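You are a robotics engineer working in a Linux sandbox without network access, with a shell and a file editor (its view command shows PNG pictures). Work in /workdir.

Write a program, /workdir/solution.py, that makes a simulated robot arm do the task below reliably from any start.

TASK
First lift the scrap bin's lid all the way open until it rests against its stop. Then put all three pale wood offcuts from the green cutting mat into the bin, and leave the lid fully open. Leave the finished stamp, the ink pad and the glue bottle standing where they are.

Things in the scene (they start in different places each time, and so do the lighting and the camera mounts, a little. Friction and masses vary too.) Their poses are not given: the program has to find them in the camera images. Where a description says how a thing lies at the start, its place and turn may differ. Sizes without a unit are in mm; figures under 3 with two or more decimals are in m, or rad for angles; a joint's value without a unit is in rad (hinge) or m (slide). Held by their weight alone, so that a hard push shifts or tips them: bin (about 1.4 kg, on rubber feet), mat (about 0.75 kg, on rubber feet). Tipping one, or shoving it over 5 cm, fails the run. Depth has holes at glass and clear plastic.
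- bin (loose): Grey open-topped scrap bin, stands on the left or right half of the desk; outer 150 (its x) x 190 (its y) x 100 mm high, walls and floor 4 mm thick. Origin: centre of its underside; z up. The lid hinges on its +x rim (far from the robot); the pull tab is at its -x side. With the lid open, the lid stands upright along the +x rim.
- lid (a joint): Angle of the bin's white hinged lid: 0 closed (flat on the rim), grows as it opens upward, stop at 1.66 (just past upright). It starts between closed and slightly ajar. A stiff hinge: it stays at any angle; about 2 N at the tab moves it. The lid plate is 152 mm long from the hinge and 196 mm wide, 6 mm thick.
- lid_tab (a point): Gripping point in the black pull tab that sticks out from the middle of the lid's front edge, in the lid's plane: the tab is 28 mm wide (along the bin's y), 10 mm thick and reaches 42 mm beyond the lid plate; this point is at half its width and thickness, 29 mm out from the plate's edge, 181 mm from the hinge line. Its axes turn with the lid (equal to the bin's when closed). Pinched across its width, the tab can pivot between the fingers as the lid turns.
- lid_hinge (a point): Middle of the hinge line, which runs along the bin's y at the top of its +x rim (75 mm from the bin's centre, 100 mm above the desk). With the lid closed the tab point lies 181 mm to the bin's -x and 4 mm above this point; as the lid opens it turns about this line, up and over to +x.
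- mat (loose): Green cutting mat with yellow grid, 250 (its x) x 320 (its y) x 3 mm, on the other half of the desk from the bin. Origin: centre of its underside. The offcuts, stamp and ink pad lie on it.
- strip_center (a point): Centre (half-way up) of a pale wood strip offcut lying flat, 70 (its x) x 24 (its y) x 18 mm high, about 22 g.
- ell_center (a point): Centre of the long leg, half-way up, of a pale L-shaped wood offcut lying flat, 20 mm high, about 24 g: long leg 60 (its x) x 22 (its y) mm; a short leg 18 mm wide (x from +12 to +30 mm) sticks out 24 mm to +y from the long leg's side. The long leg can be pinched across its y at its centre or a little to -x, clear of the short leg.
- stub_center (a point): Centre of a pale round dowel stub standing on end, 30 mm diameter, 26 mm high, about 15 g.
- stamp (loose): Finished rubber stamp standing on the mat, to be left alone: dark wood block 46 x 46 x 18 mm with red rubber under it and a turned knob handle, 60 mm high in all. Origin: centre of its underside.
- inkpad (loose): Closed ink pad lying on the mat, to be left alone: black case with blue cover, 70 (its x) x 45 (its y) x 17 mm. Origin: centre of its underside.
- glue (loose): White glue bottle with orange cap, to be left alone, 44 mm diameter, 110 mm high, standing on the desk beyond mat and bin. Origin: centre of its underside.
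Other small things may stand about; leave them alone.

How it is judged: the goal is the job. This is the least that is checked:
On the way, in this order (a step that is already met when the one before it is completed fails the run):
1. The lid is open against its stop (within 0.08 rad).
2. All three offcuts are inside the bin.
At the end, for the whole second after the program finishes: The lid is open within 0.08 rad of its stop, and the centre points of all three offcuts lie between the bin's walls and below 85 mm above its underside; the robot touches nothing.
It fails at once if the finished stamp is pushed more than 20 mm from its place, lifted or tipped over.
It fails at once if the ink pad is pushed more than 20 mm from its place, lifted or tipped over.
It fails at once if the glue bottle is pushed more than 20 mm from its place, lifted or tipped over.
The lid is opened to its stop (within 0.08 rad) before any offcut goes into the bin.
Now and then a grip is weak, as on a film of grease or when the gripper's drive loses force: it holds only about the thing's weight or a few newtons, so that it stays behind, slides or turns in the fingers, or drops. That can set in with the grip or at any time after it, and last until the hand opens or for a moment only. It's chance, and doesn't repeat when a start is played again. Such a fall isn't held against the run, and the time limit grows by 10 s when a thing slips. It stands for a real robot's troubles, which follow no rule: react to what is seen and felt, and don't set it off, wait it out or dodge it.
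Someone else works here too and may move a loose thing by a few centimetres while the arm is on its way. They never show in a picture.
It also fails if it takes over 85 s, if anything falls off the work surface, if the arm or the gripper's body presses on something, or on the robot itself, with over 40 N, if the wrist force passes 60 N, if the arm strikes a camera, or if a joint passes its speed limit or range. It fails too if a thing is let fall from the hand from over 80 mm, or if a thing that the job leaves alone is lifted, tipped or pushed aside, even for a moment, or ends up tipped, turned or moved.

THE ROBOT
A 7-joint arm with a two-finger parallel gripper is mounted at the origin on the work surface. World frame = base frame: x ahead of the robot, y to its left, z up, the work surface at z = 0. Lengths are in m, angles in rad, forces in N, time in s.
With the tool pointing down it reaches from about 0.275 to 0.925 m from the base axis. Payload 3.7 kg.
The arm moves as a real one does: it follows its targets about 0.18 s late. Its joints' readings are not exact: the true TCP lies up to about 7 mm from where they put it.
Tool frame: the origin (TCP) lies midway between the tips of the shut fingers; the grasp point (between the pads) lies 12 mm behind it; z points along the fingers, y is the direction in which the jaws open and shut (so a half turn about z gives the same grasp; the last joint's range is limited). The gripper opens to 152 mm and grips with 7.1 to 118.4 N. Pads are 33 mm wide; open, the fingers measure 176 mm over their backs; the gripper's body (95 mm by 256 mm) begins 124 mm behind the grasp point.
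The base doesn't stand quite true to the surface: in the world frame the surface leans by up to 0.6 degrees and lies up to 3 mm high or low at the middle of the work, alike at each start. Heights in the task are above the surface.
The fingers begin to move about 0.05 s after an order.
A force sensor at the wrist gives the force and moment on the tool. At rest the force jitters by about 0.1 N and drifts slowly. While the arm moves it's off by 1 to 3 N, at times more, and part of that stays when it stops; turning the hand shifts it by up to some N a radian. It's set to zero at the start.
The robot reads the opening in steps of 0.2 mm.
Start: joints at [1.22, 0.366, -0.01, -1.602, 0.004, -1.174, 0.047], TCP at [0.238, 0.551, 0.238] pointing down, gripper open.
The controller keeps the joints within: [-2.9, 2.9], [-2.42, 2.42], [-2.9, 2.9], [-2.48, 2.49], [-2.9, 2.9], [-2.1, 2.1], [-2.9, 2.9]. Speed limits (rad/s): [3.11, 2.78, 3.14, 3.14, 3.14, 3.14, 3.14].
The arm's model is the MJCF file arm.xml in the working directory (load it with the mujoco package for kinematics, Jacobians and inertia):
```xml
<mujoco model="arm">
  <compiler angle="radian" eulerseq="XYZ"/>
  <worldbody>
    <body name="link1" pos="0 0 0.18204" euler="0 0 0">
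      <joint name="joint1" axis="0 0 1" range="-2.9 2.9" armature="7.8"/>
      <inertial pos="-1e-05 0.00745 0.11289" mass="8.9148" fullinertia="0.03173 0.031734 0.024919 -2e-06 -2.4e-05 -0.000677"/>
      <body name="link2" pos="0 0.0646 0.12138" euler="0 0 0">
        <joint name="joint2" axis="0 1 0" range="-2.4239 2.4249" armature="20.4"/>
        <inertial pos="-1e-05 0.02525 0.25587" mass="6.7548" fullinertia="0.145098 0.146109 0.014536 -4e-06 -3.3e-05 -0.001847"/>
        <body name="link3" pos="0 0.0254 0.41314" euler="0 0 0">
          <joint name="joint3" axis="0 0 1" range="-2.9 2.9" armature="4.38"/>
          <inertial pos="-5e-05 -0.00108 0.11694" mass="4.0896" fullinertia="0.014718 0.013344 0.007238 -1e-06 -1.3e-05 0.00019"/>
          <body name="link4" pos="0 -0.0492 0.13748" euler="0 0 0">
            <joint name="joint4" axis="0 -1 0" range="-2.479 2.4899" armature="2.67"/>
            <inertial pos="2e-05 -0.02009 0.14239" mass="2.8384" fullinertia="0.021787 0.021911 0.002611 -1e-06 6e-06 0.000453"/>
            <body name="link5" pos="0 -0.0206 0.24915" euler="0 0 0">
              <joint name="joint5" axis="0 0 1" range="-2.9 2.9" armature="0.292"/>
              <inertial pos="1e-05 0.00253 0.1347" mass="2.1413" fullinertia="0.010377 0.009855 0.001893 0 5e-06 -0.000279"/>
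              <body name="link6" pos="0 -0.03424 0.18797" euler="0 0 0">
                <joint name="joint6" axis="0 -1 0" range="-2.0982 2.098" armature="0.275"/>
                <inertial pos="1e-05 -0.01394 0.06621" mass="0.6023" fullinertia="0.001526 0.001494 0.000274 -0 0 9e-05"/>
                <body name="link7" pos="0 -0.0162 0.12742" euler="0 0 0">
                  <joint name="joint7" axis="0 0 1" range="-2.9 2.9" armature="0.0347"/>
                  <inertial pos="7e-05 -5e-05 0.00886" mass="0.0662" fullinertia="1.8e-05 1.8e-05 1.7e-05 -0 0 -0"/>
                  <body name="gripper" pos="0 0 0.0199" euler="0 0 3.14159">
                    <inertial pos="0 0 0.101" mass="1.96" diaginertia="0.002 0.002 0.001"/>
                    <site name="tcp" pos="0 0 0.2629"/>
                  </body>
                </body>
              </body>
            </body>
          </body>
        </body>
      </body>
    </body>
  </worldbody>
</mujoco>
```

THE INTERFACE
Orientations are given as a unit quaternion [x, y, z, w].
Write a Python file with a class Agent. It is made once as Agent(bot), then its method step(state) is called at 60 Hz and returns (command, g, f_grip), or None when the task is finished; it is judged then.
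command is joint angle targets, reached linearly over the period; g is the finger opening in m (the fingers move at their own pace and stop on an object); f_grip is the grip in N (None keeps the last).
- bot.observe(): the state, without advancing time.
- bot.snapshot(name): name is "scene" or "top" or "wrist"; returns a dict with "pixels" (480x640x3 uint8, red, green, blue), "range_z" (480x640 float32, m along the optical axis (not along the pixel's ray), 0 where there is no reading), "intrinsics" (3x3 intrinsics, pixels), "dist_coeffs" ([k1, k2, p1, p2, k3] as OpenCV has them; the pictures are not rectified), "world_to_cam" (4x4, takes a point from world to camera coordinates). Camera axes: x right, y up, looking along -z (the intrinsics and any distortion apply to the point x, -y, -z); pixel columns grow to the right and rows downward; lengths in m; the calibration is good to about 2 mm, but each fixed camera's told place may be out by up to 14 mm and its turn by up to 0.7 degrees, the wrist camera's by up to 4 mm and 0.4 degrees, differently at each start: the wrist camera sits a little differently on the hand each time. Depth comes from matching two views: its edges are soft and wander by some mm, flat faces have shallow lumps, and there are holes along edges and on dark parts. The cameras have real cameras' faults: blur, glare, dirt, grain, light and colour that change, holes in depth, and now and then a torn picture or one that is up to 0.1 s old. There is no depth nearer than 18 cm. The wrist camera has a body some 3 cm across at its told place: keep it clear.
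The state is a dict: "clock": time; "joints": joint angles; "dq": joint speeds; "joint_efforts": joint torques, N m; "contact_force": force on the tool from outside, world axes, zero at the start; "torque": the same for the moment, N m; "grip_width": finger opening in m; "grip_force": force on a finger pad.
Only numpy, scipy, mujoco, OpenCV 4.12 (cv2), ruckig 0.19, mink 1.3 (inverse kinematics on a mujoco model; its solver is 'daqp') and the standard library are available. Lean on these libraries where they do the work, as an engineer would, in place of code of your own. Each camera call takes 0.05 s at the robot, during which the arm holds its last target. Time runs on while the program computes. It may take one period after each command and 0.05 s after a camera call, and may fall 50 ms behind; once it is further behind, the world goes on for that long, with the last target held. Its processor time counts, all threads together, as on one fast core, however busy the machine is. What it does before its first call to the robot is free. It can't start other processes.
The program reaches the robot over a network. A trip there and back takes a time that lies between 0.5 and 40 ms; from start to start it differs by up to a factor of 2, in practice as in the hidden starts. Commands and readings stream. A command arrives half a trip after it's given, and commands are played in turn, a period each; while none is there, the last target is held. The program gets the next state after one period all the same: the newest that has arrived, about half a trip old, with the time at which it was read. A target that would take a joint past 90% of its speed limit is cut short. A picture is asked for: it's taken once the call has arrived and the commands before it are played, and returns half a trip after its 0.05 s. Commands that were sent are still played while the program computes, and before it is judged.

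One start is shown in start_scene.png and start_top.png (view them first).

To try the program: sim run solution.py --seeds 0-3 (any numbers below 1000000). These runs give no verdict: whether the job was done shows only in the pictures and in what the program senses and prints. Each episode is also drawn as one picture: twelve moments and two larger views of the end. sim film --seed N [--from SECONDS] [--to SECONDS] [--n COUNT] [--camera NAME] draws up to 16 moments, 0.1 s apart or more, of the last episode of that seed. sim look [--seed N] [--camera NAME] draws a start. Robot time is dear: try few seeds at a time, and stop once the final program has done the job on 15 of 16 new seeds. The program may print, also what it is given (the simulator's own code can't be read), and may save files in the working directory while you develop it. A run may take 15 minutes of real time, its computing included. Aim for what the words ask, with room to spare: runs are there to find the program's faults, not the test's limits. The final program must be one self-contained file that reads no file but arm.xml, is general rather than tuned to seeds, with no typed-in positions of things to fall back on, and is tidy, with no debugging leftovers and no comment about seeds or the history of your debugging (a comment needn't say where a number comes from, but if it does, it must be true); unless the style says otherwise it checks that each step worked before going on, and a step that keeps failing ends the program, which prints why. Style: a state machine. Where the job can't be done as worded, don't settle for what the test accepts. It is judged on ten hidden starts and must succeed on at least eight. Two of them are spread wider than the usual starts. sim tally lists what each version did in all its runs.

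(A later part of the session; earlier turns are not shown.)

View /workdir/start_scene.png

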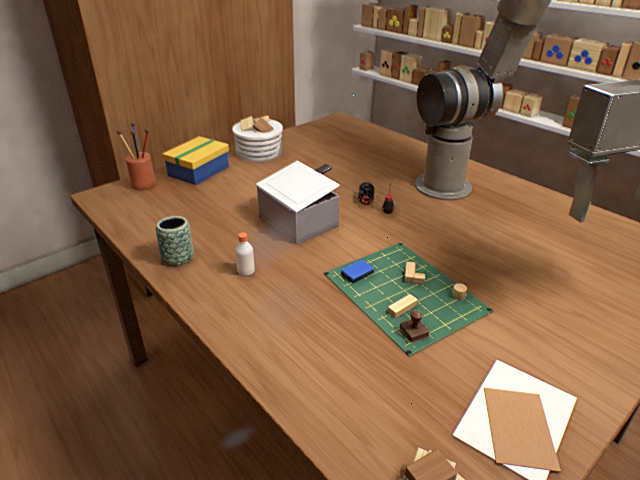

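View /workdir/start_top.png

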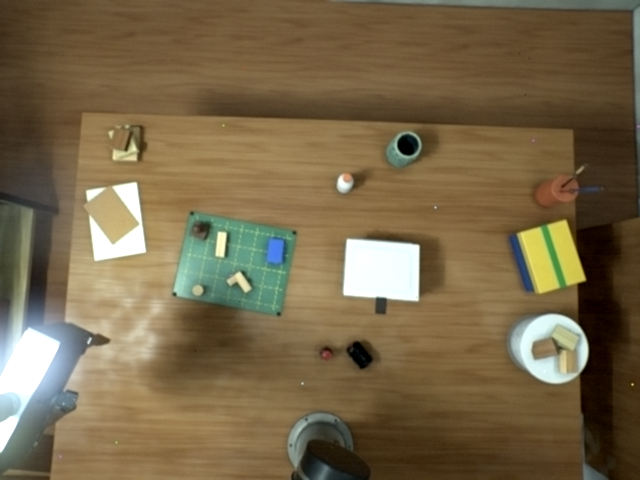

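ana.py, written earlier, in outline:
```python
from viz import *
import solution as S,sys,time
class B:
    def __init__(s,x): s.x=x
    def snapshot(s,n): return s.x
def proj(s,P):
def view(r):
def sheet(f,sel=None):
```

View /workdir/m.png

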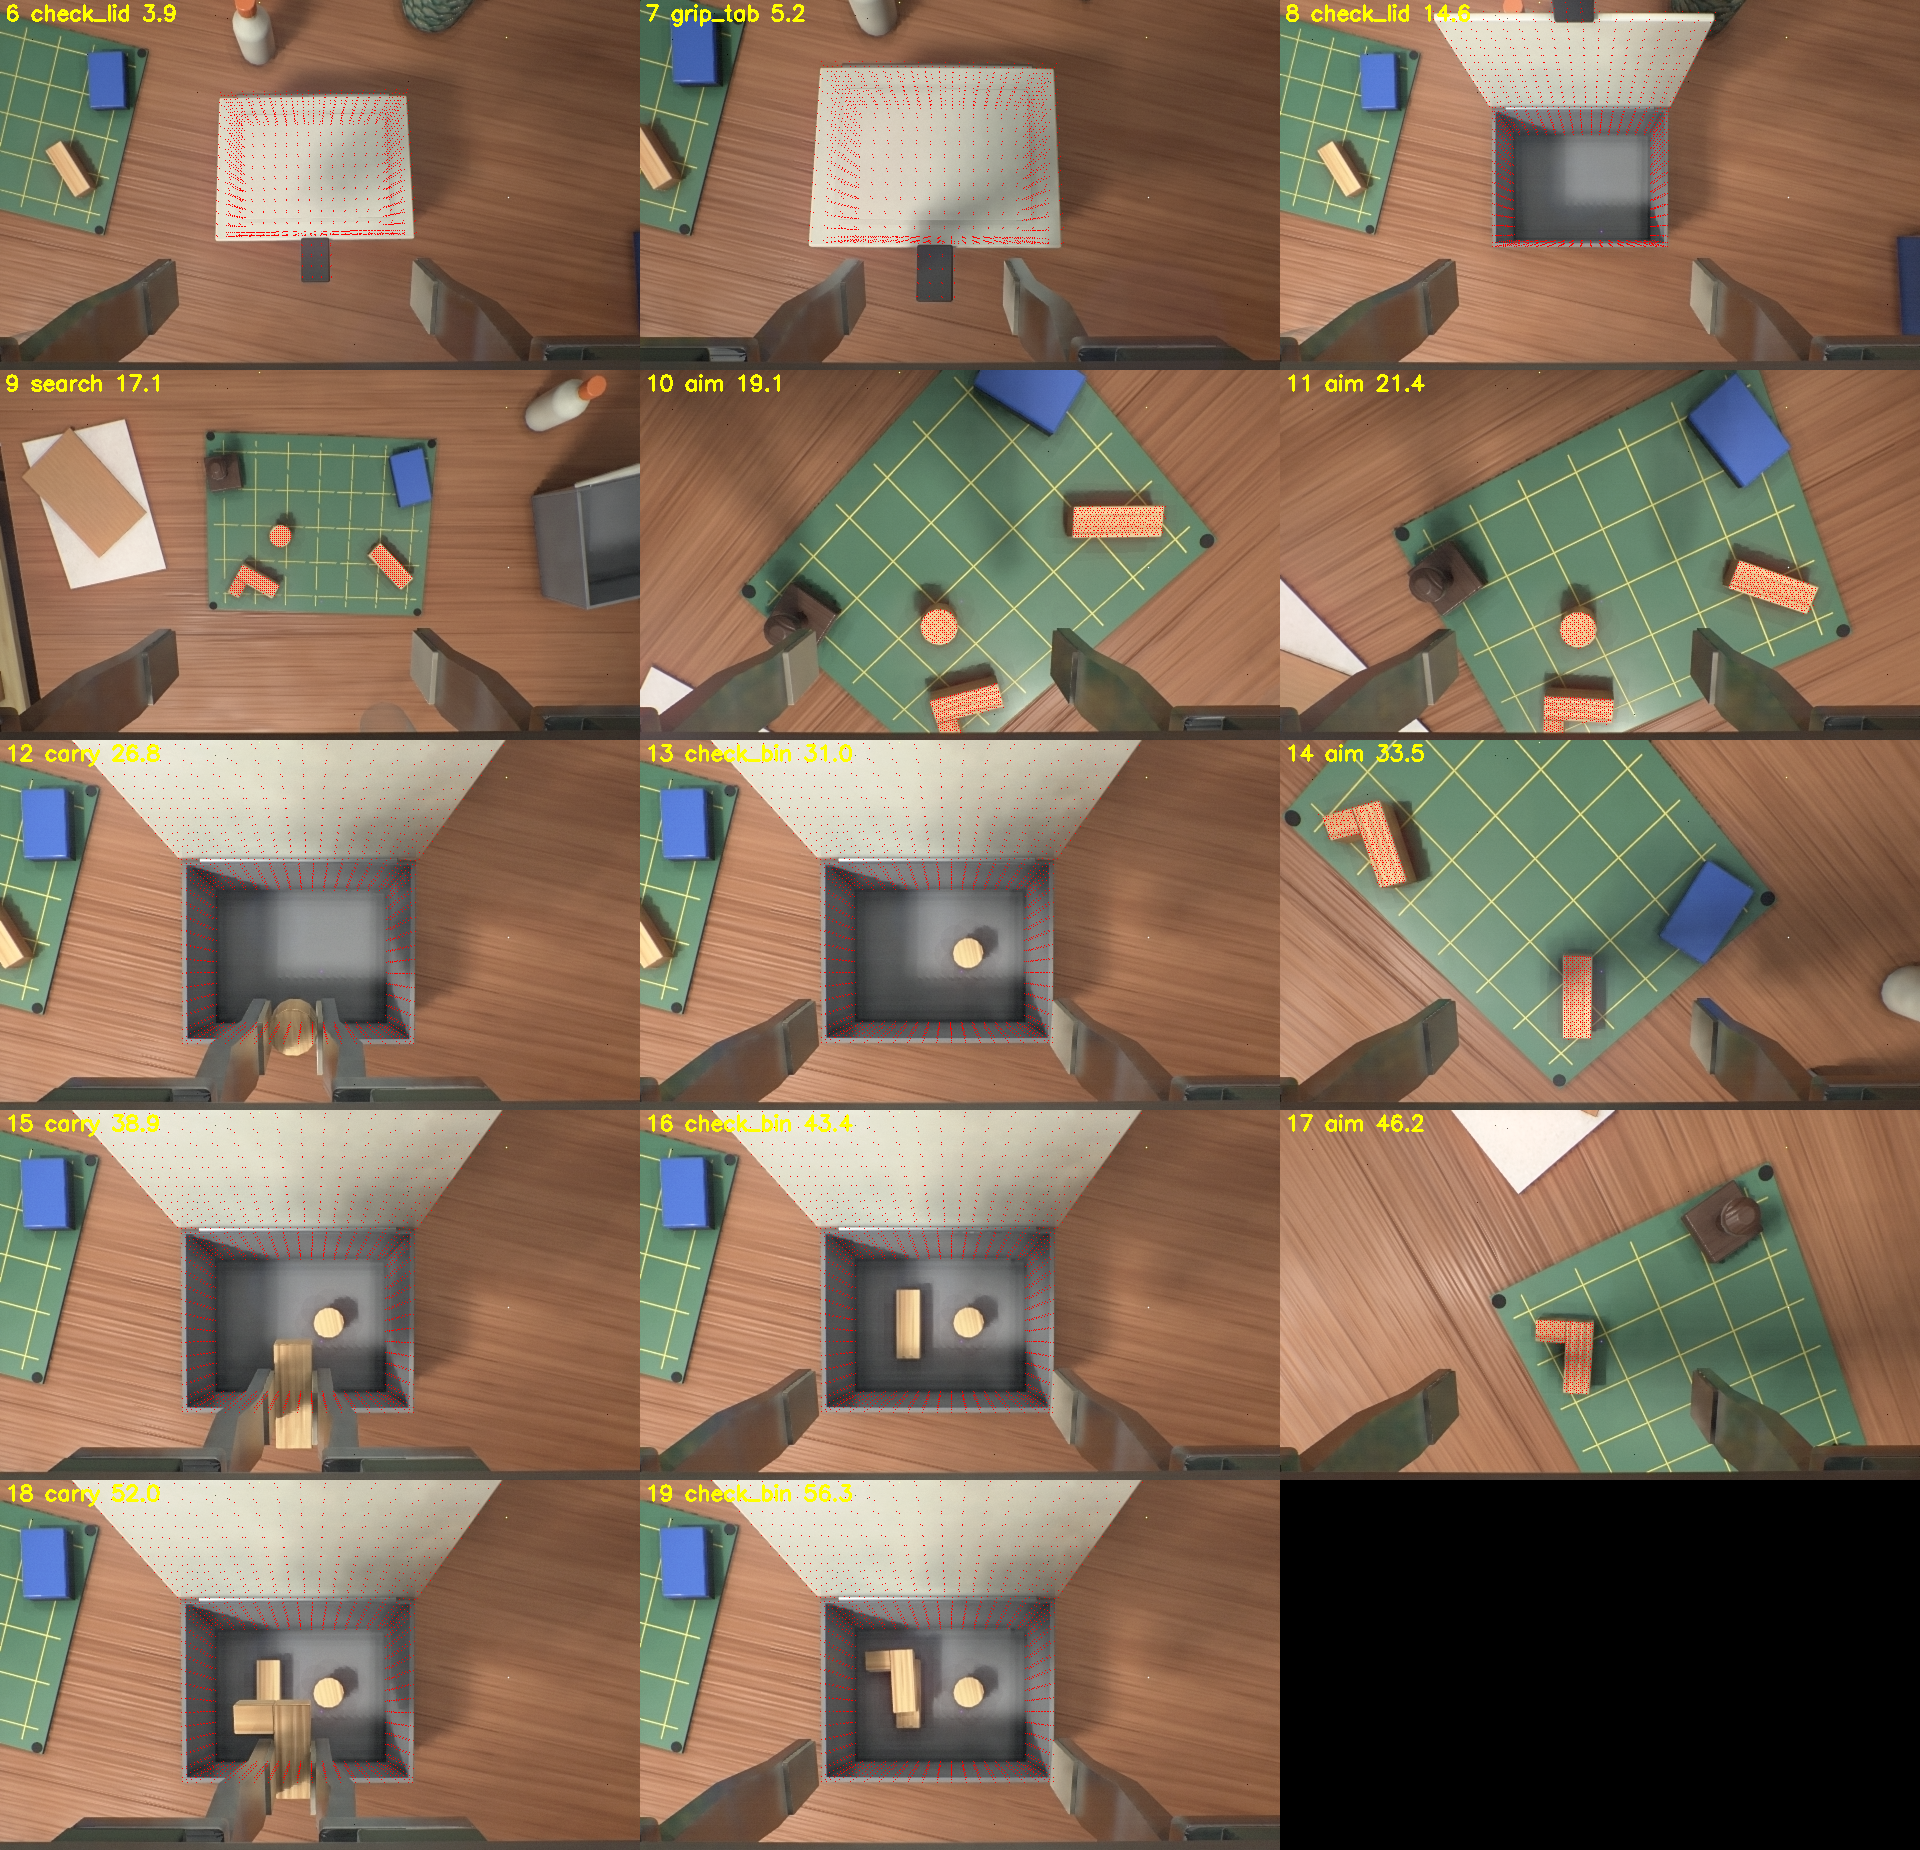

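```bash
cd /workdir; export OPENBLAS_NUM_THREADS=1; cat > t1.py <<'E'
from ana import *
d=pickle.load(open('data/run_88955107.pkl','rb'))
for r in d['shots'][:3]:
    v=S.make_view(*S.Camera(B(r['shot']),'top',1).capture());print(S.find_bin(v) is not None,S.find_mat(v))
im=np.full((1000,1600,3),255,'u1')
b=S.Bin(None,.578,-.1097,.2256,0)
for i,c in ((6,(255,0,0)),(7,(0,0,255)),(8,(0,150,0)),(13,(0,0,0))):
    v=view(d['shots'][i]);P=b.from_desk(v.points);P=P[(abs(P[:,0])<.14)&(abs(P[:,1])<.12)&(P[:,2]>.002)]
    for p in P[abs(P[:,1])<.06]: cv2.circle(im,(int(450+p[0]*3000),int(950-p[2]*3000)),0,c)
    for p in P[P[:,2]>.09]: cv2.circle(im,(int(1200+p[0]*3000),int(500-p[1]*3000)),0,c)
for x in (-.075,.075): cv2.line(im,(int(450+x*3000),650),(int(450+x*3000),950),(0,200,255))
cv2.imwrite('m.png',im)
cv2.imwrite('m2.png',np.vstack([np.hstack([bgr(r['shot']),hm(r['shot'])]) for r in d['shots'][:3]]))
E
python t1.py
```

View /workdir/m.png

View /workdir/m2.png

```text
False (array([0.5799, 0.3237]), np.float64(3.1047223867201366))
False (array([0.5796, 0.3231]), np.float64(3.1009233874251385))
True (array([0.5799, 0.3224]), np.float64(3.098094444557202))
```

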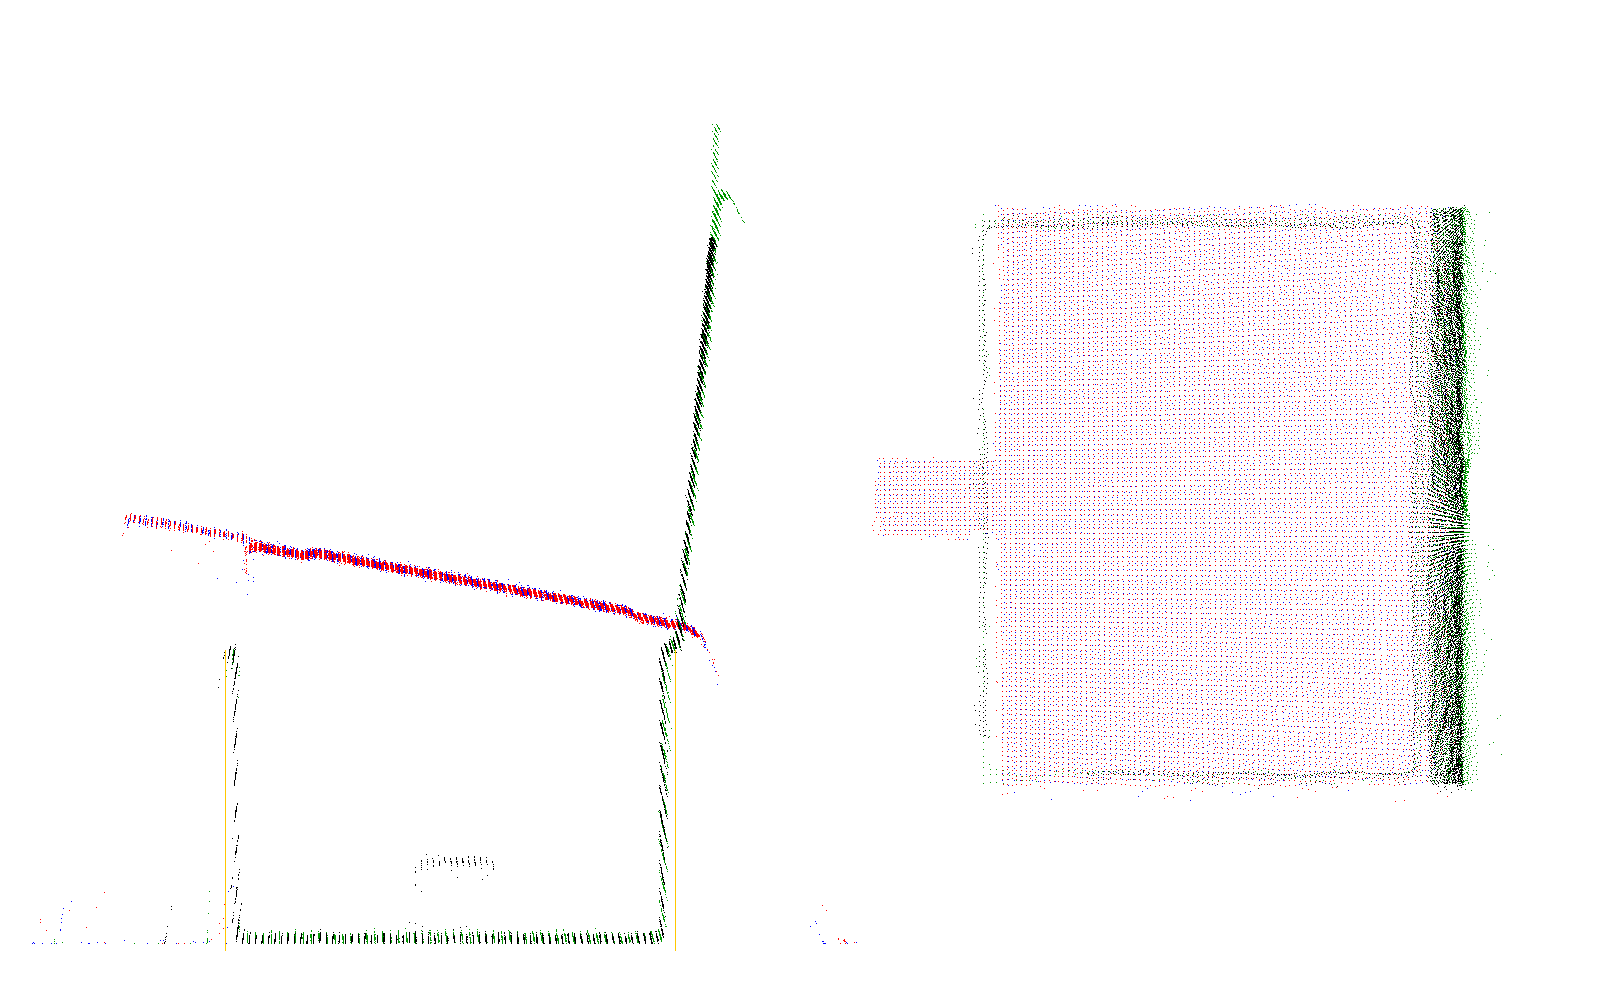

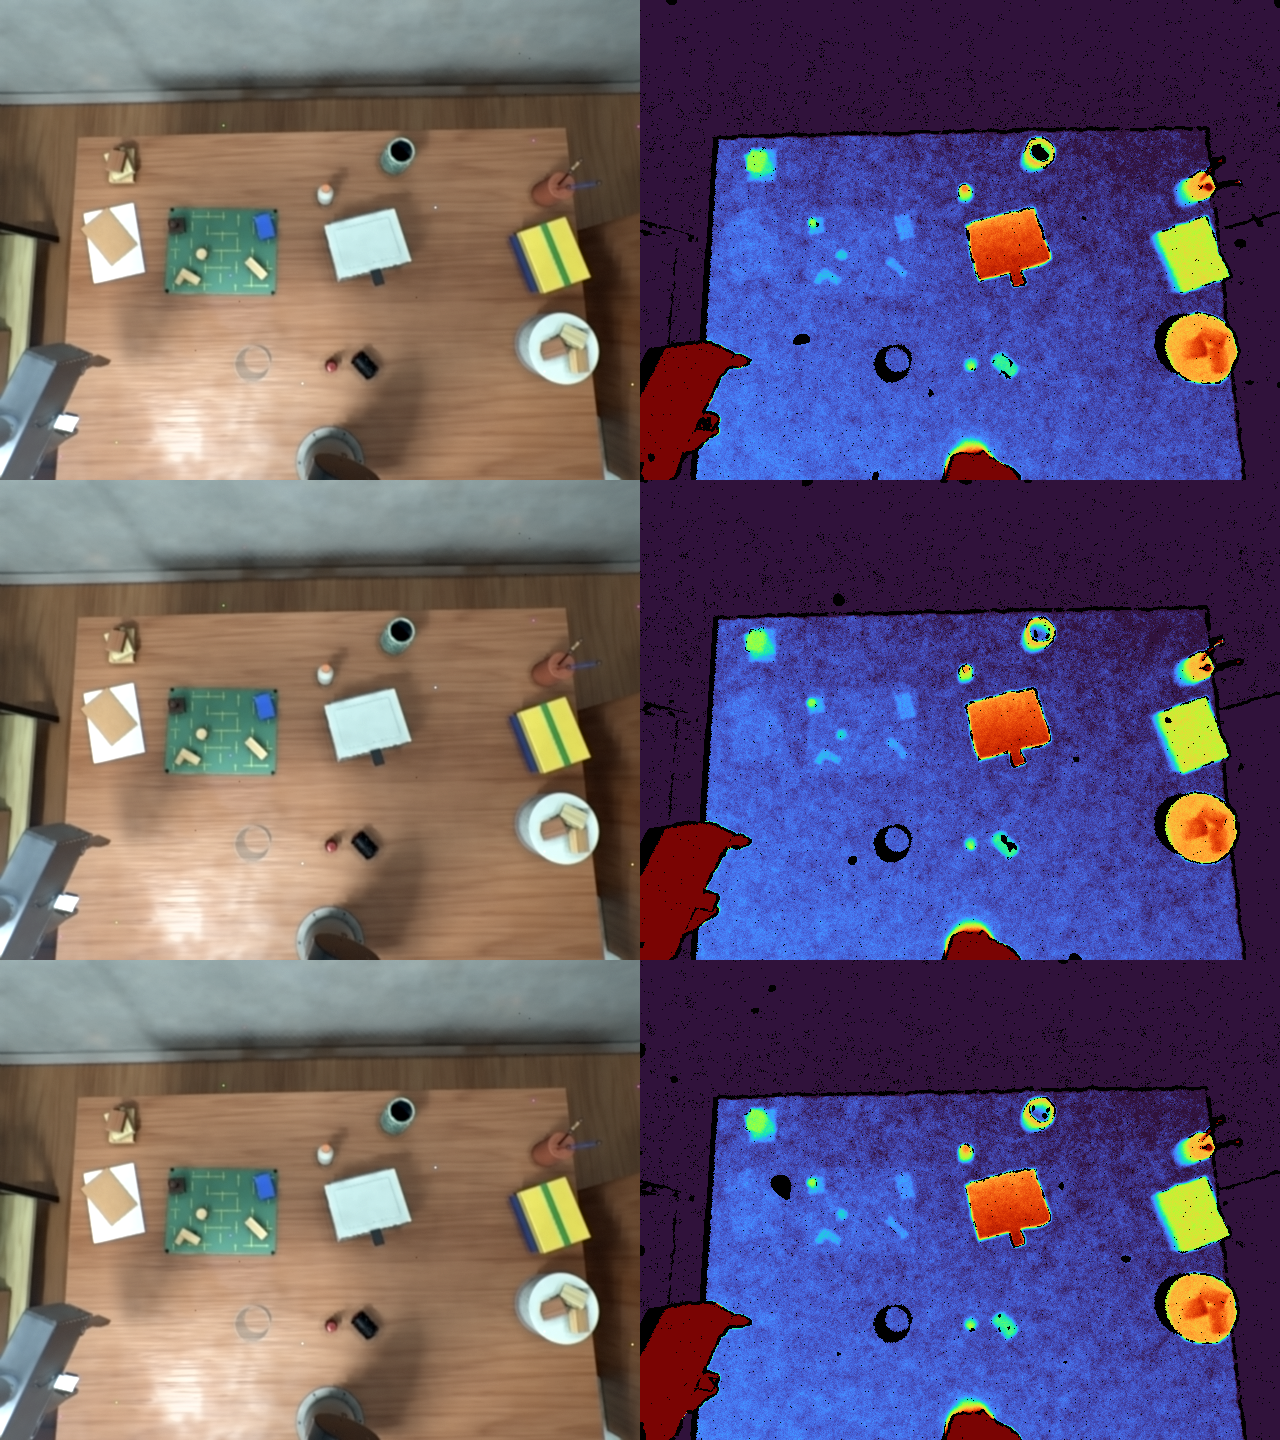

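```bash
cd /workdir; export OPENBLAS_NUM_THREADS=1; cat > t2.py <<'E'
from ana import *
from scipy.optimize import least_squares
from scipy.signal import lfilter
d=pickle.load(open('data/run_88955107.pkl','rb'));L=d['log']
a=S.Arm(L[0][1]);t0=time.process_time();C=np.array([a.command(l[2])[0] for l in L]);print((time.process_time()-t0)/len(L))
t=np.array([l[1]['clock'] for l in L]);Q=np.array([l[1]['joints'] for l in L])
print(C.min(0),C.max(0),'ikerr',max(np.linalg.norm(fk(c)[:3,3]-l[2][:3]) for c,l in zip(C,L)))
tt=np.arange(0,t[-1],.002)
for j in range(7):
    c=np.interp(tt,t,C[:,j])
    def r(p):
        k=np.exp(-.002/abs(p[1]));y=lfilter([1-k],[1,-k],c-c[0])+c[0]
        return np.interp(t-p[0],tt,y)-Q[:,j]
    f=least_squares(r,[.1,.08],loss='soft_l1',f_scale=.001);print(j,f.x,f.x.sum(),np.std(f.fun))
E
python t2.py
```

```text
0.0002916764829268293
[-0.3108 -0.005  -0.2337 -2.1034 -0.0575 -1.3735 -0.5839] [ 1.2195  0.7157  0.1503 -1.3984  0.1377 -0.4306  1.4063] ikerr 0.00014827838102482476
0 [0.1269 0.091 ] 0.21791995134268305 0.0027872724788709216
1 [0.1533 0.0784] 0.23164823494816475 0.0030858190604908177
2 [0.163  0.0773] 0.24034929479704492 0.002071418001831604
3 [0.1199 0.1119] 0.2317628637091942 0.0033628763287841287
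4 [0.1048 0.1496] 0.2543424283511167 0.002312331834567776
5 [0.1095 0.1144] 0.22385231421119842 0.002296676693018372
6 [0.1028 0.1105] 0.21327934967229917 0.0012548814364569277
```

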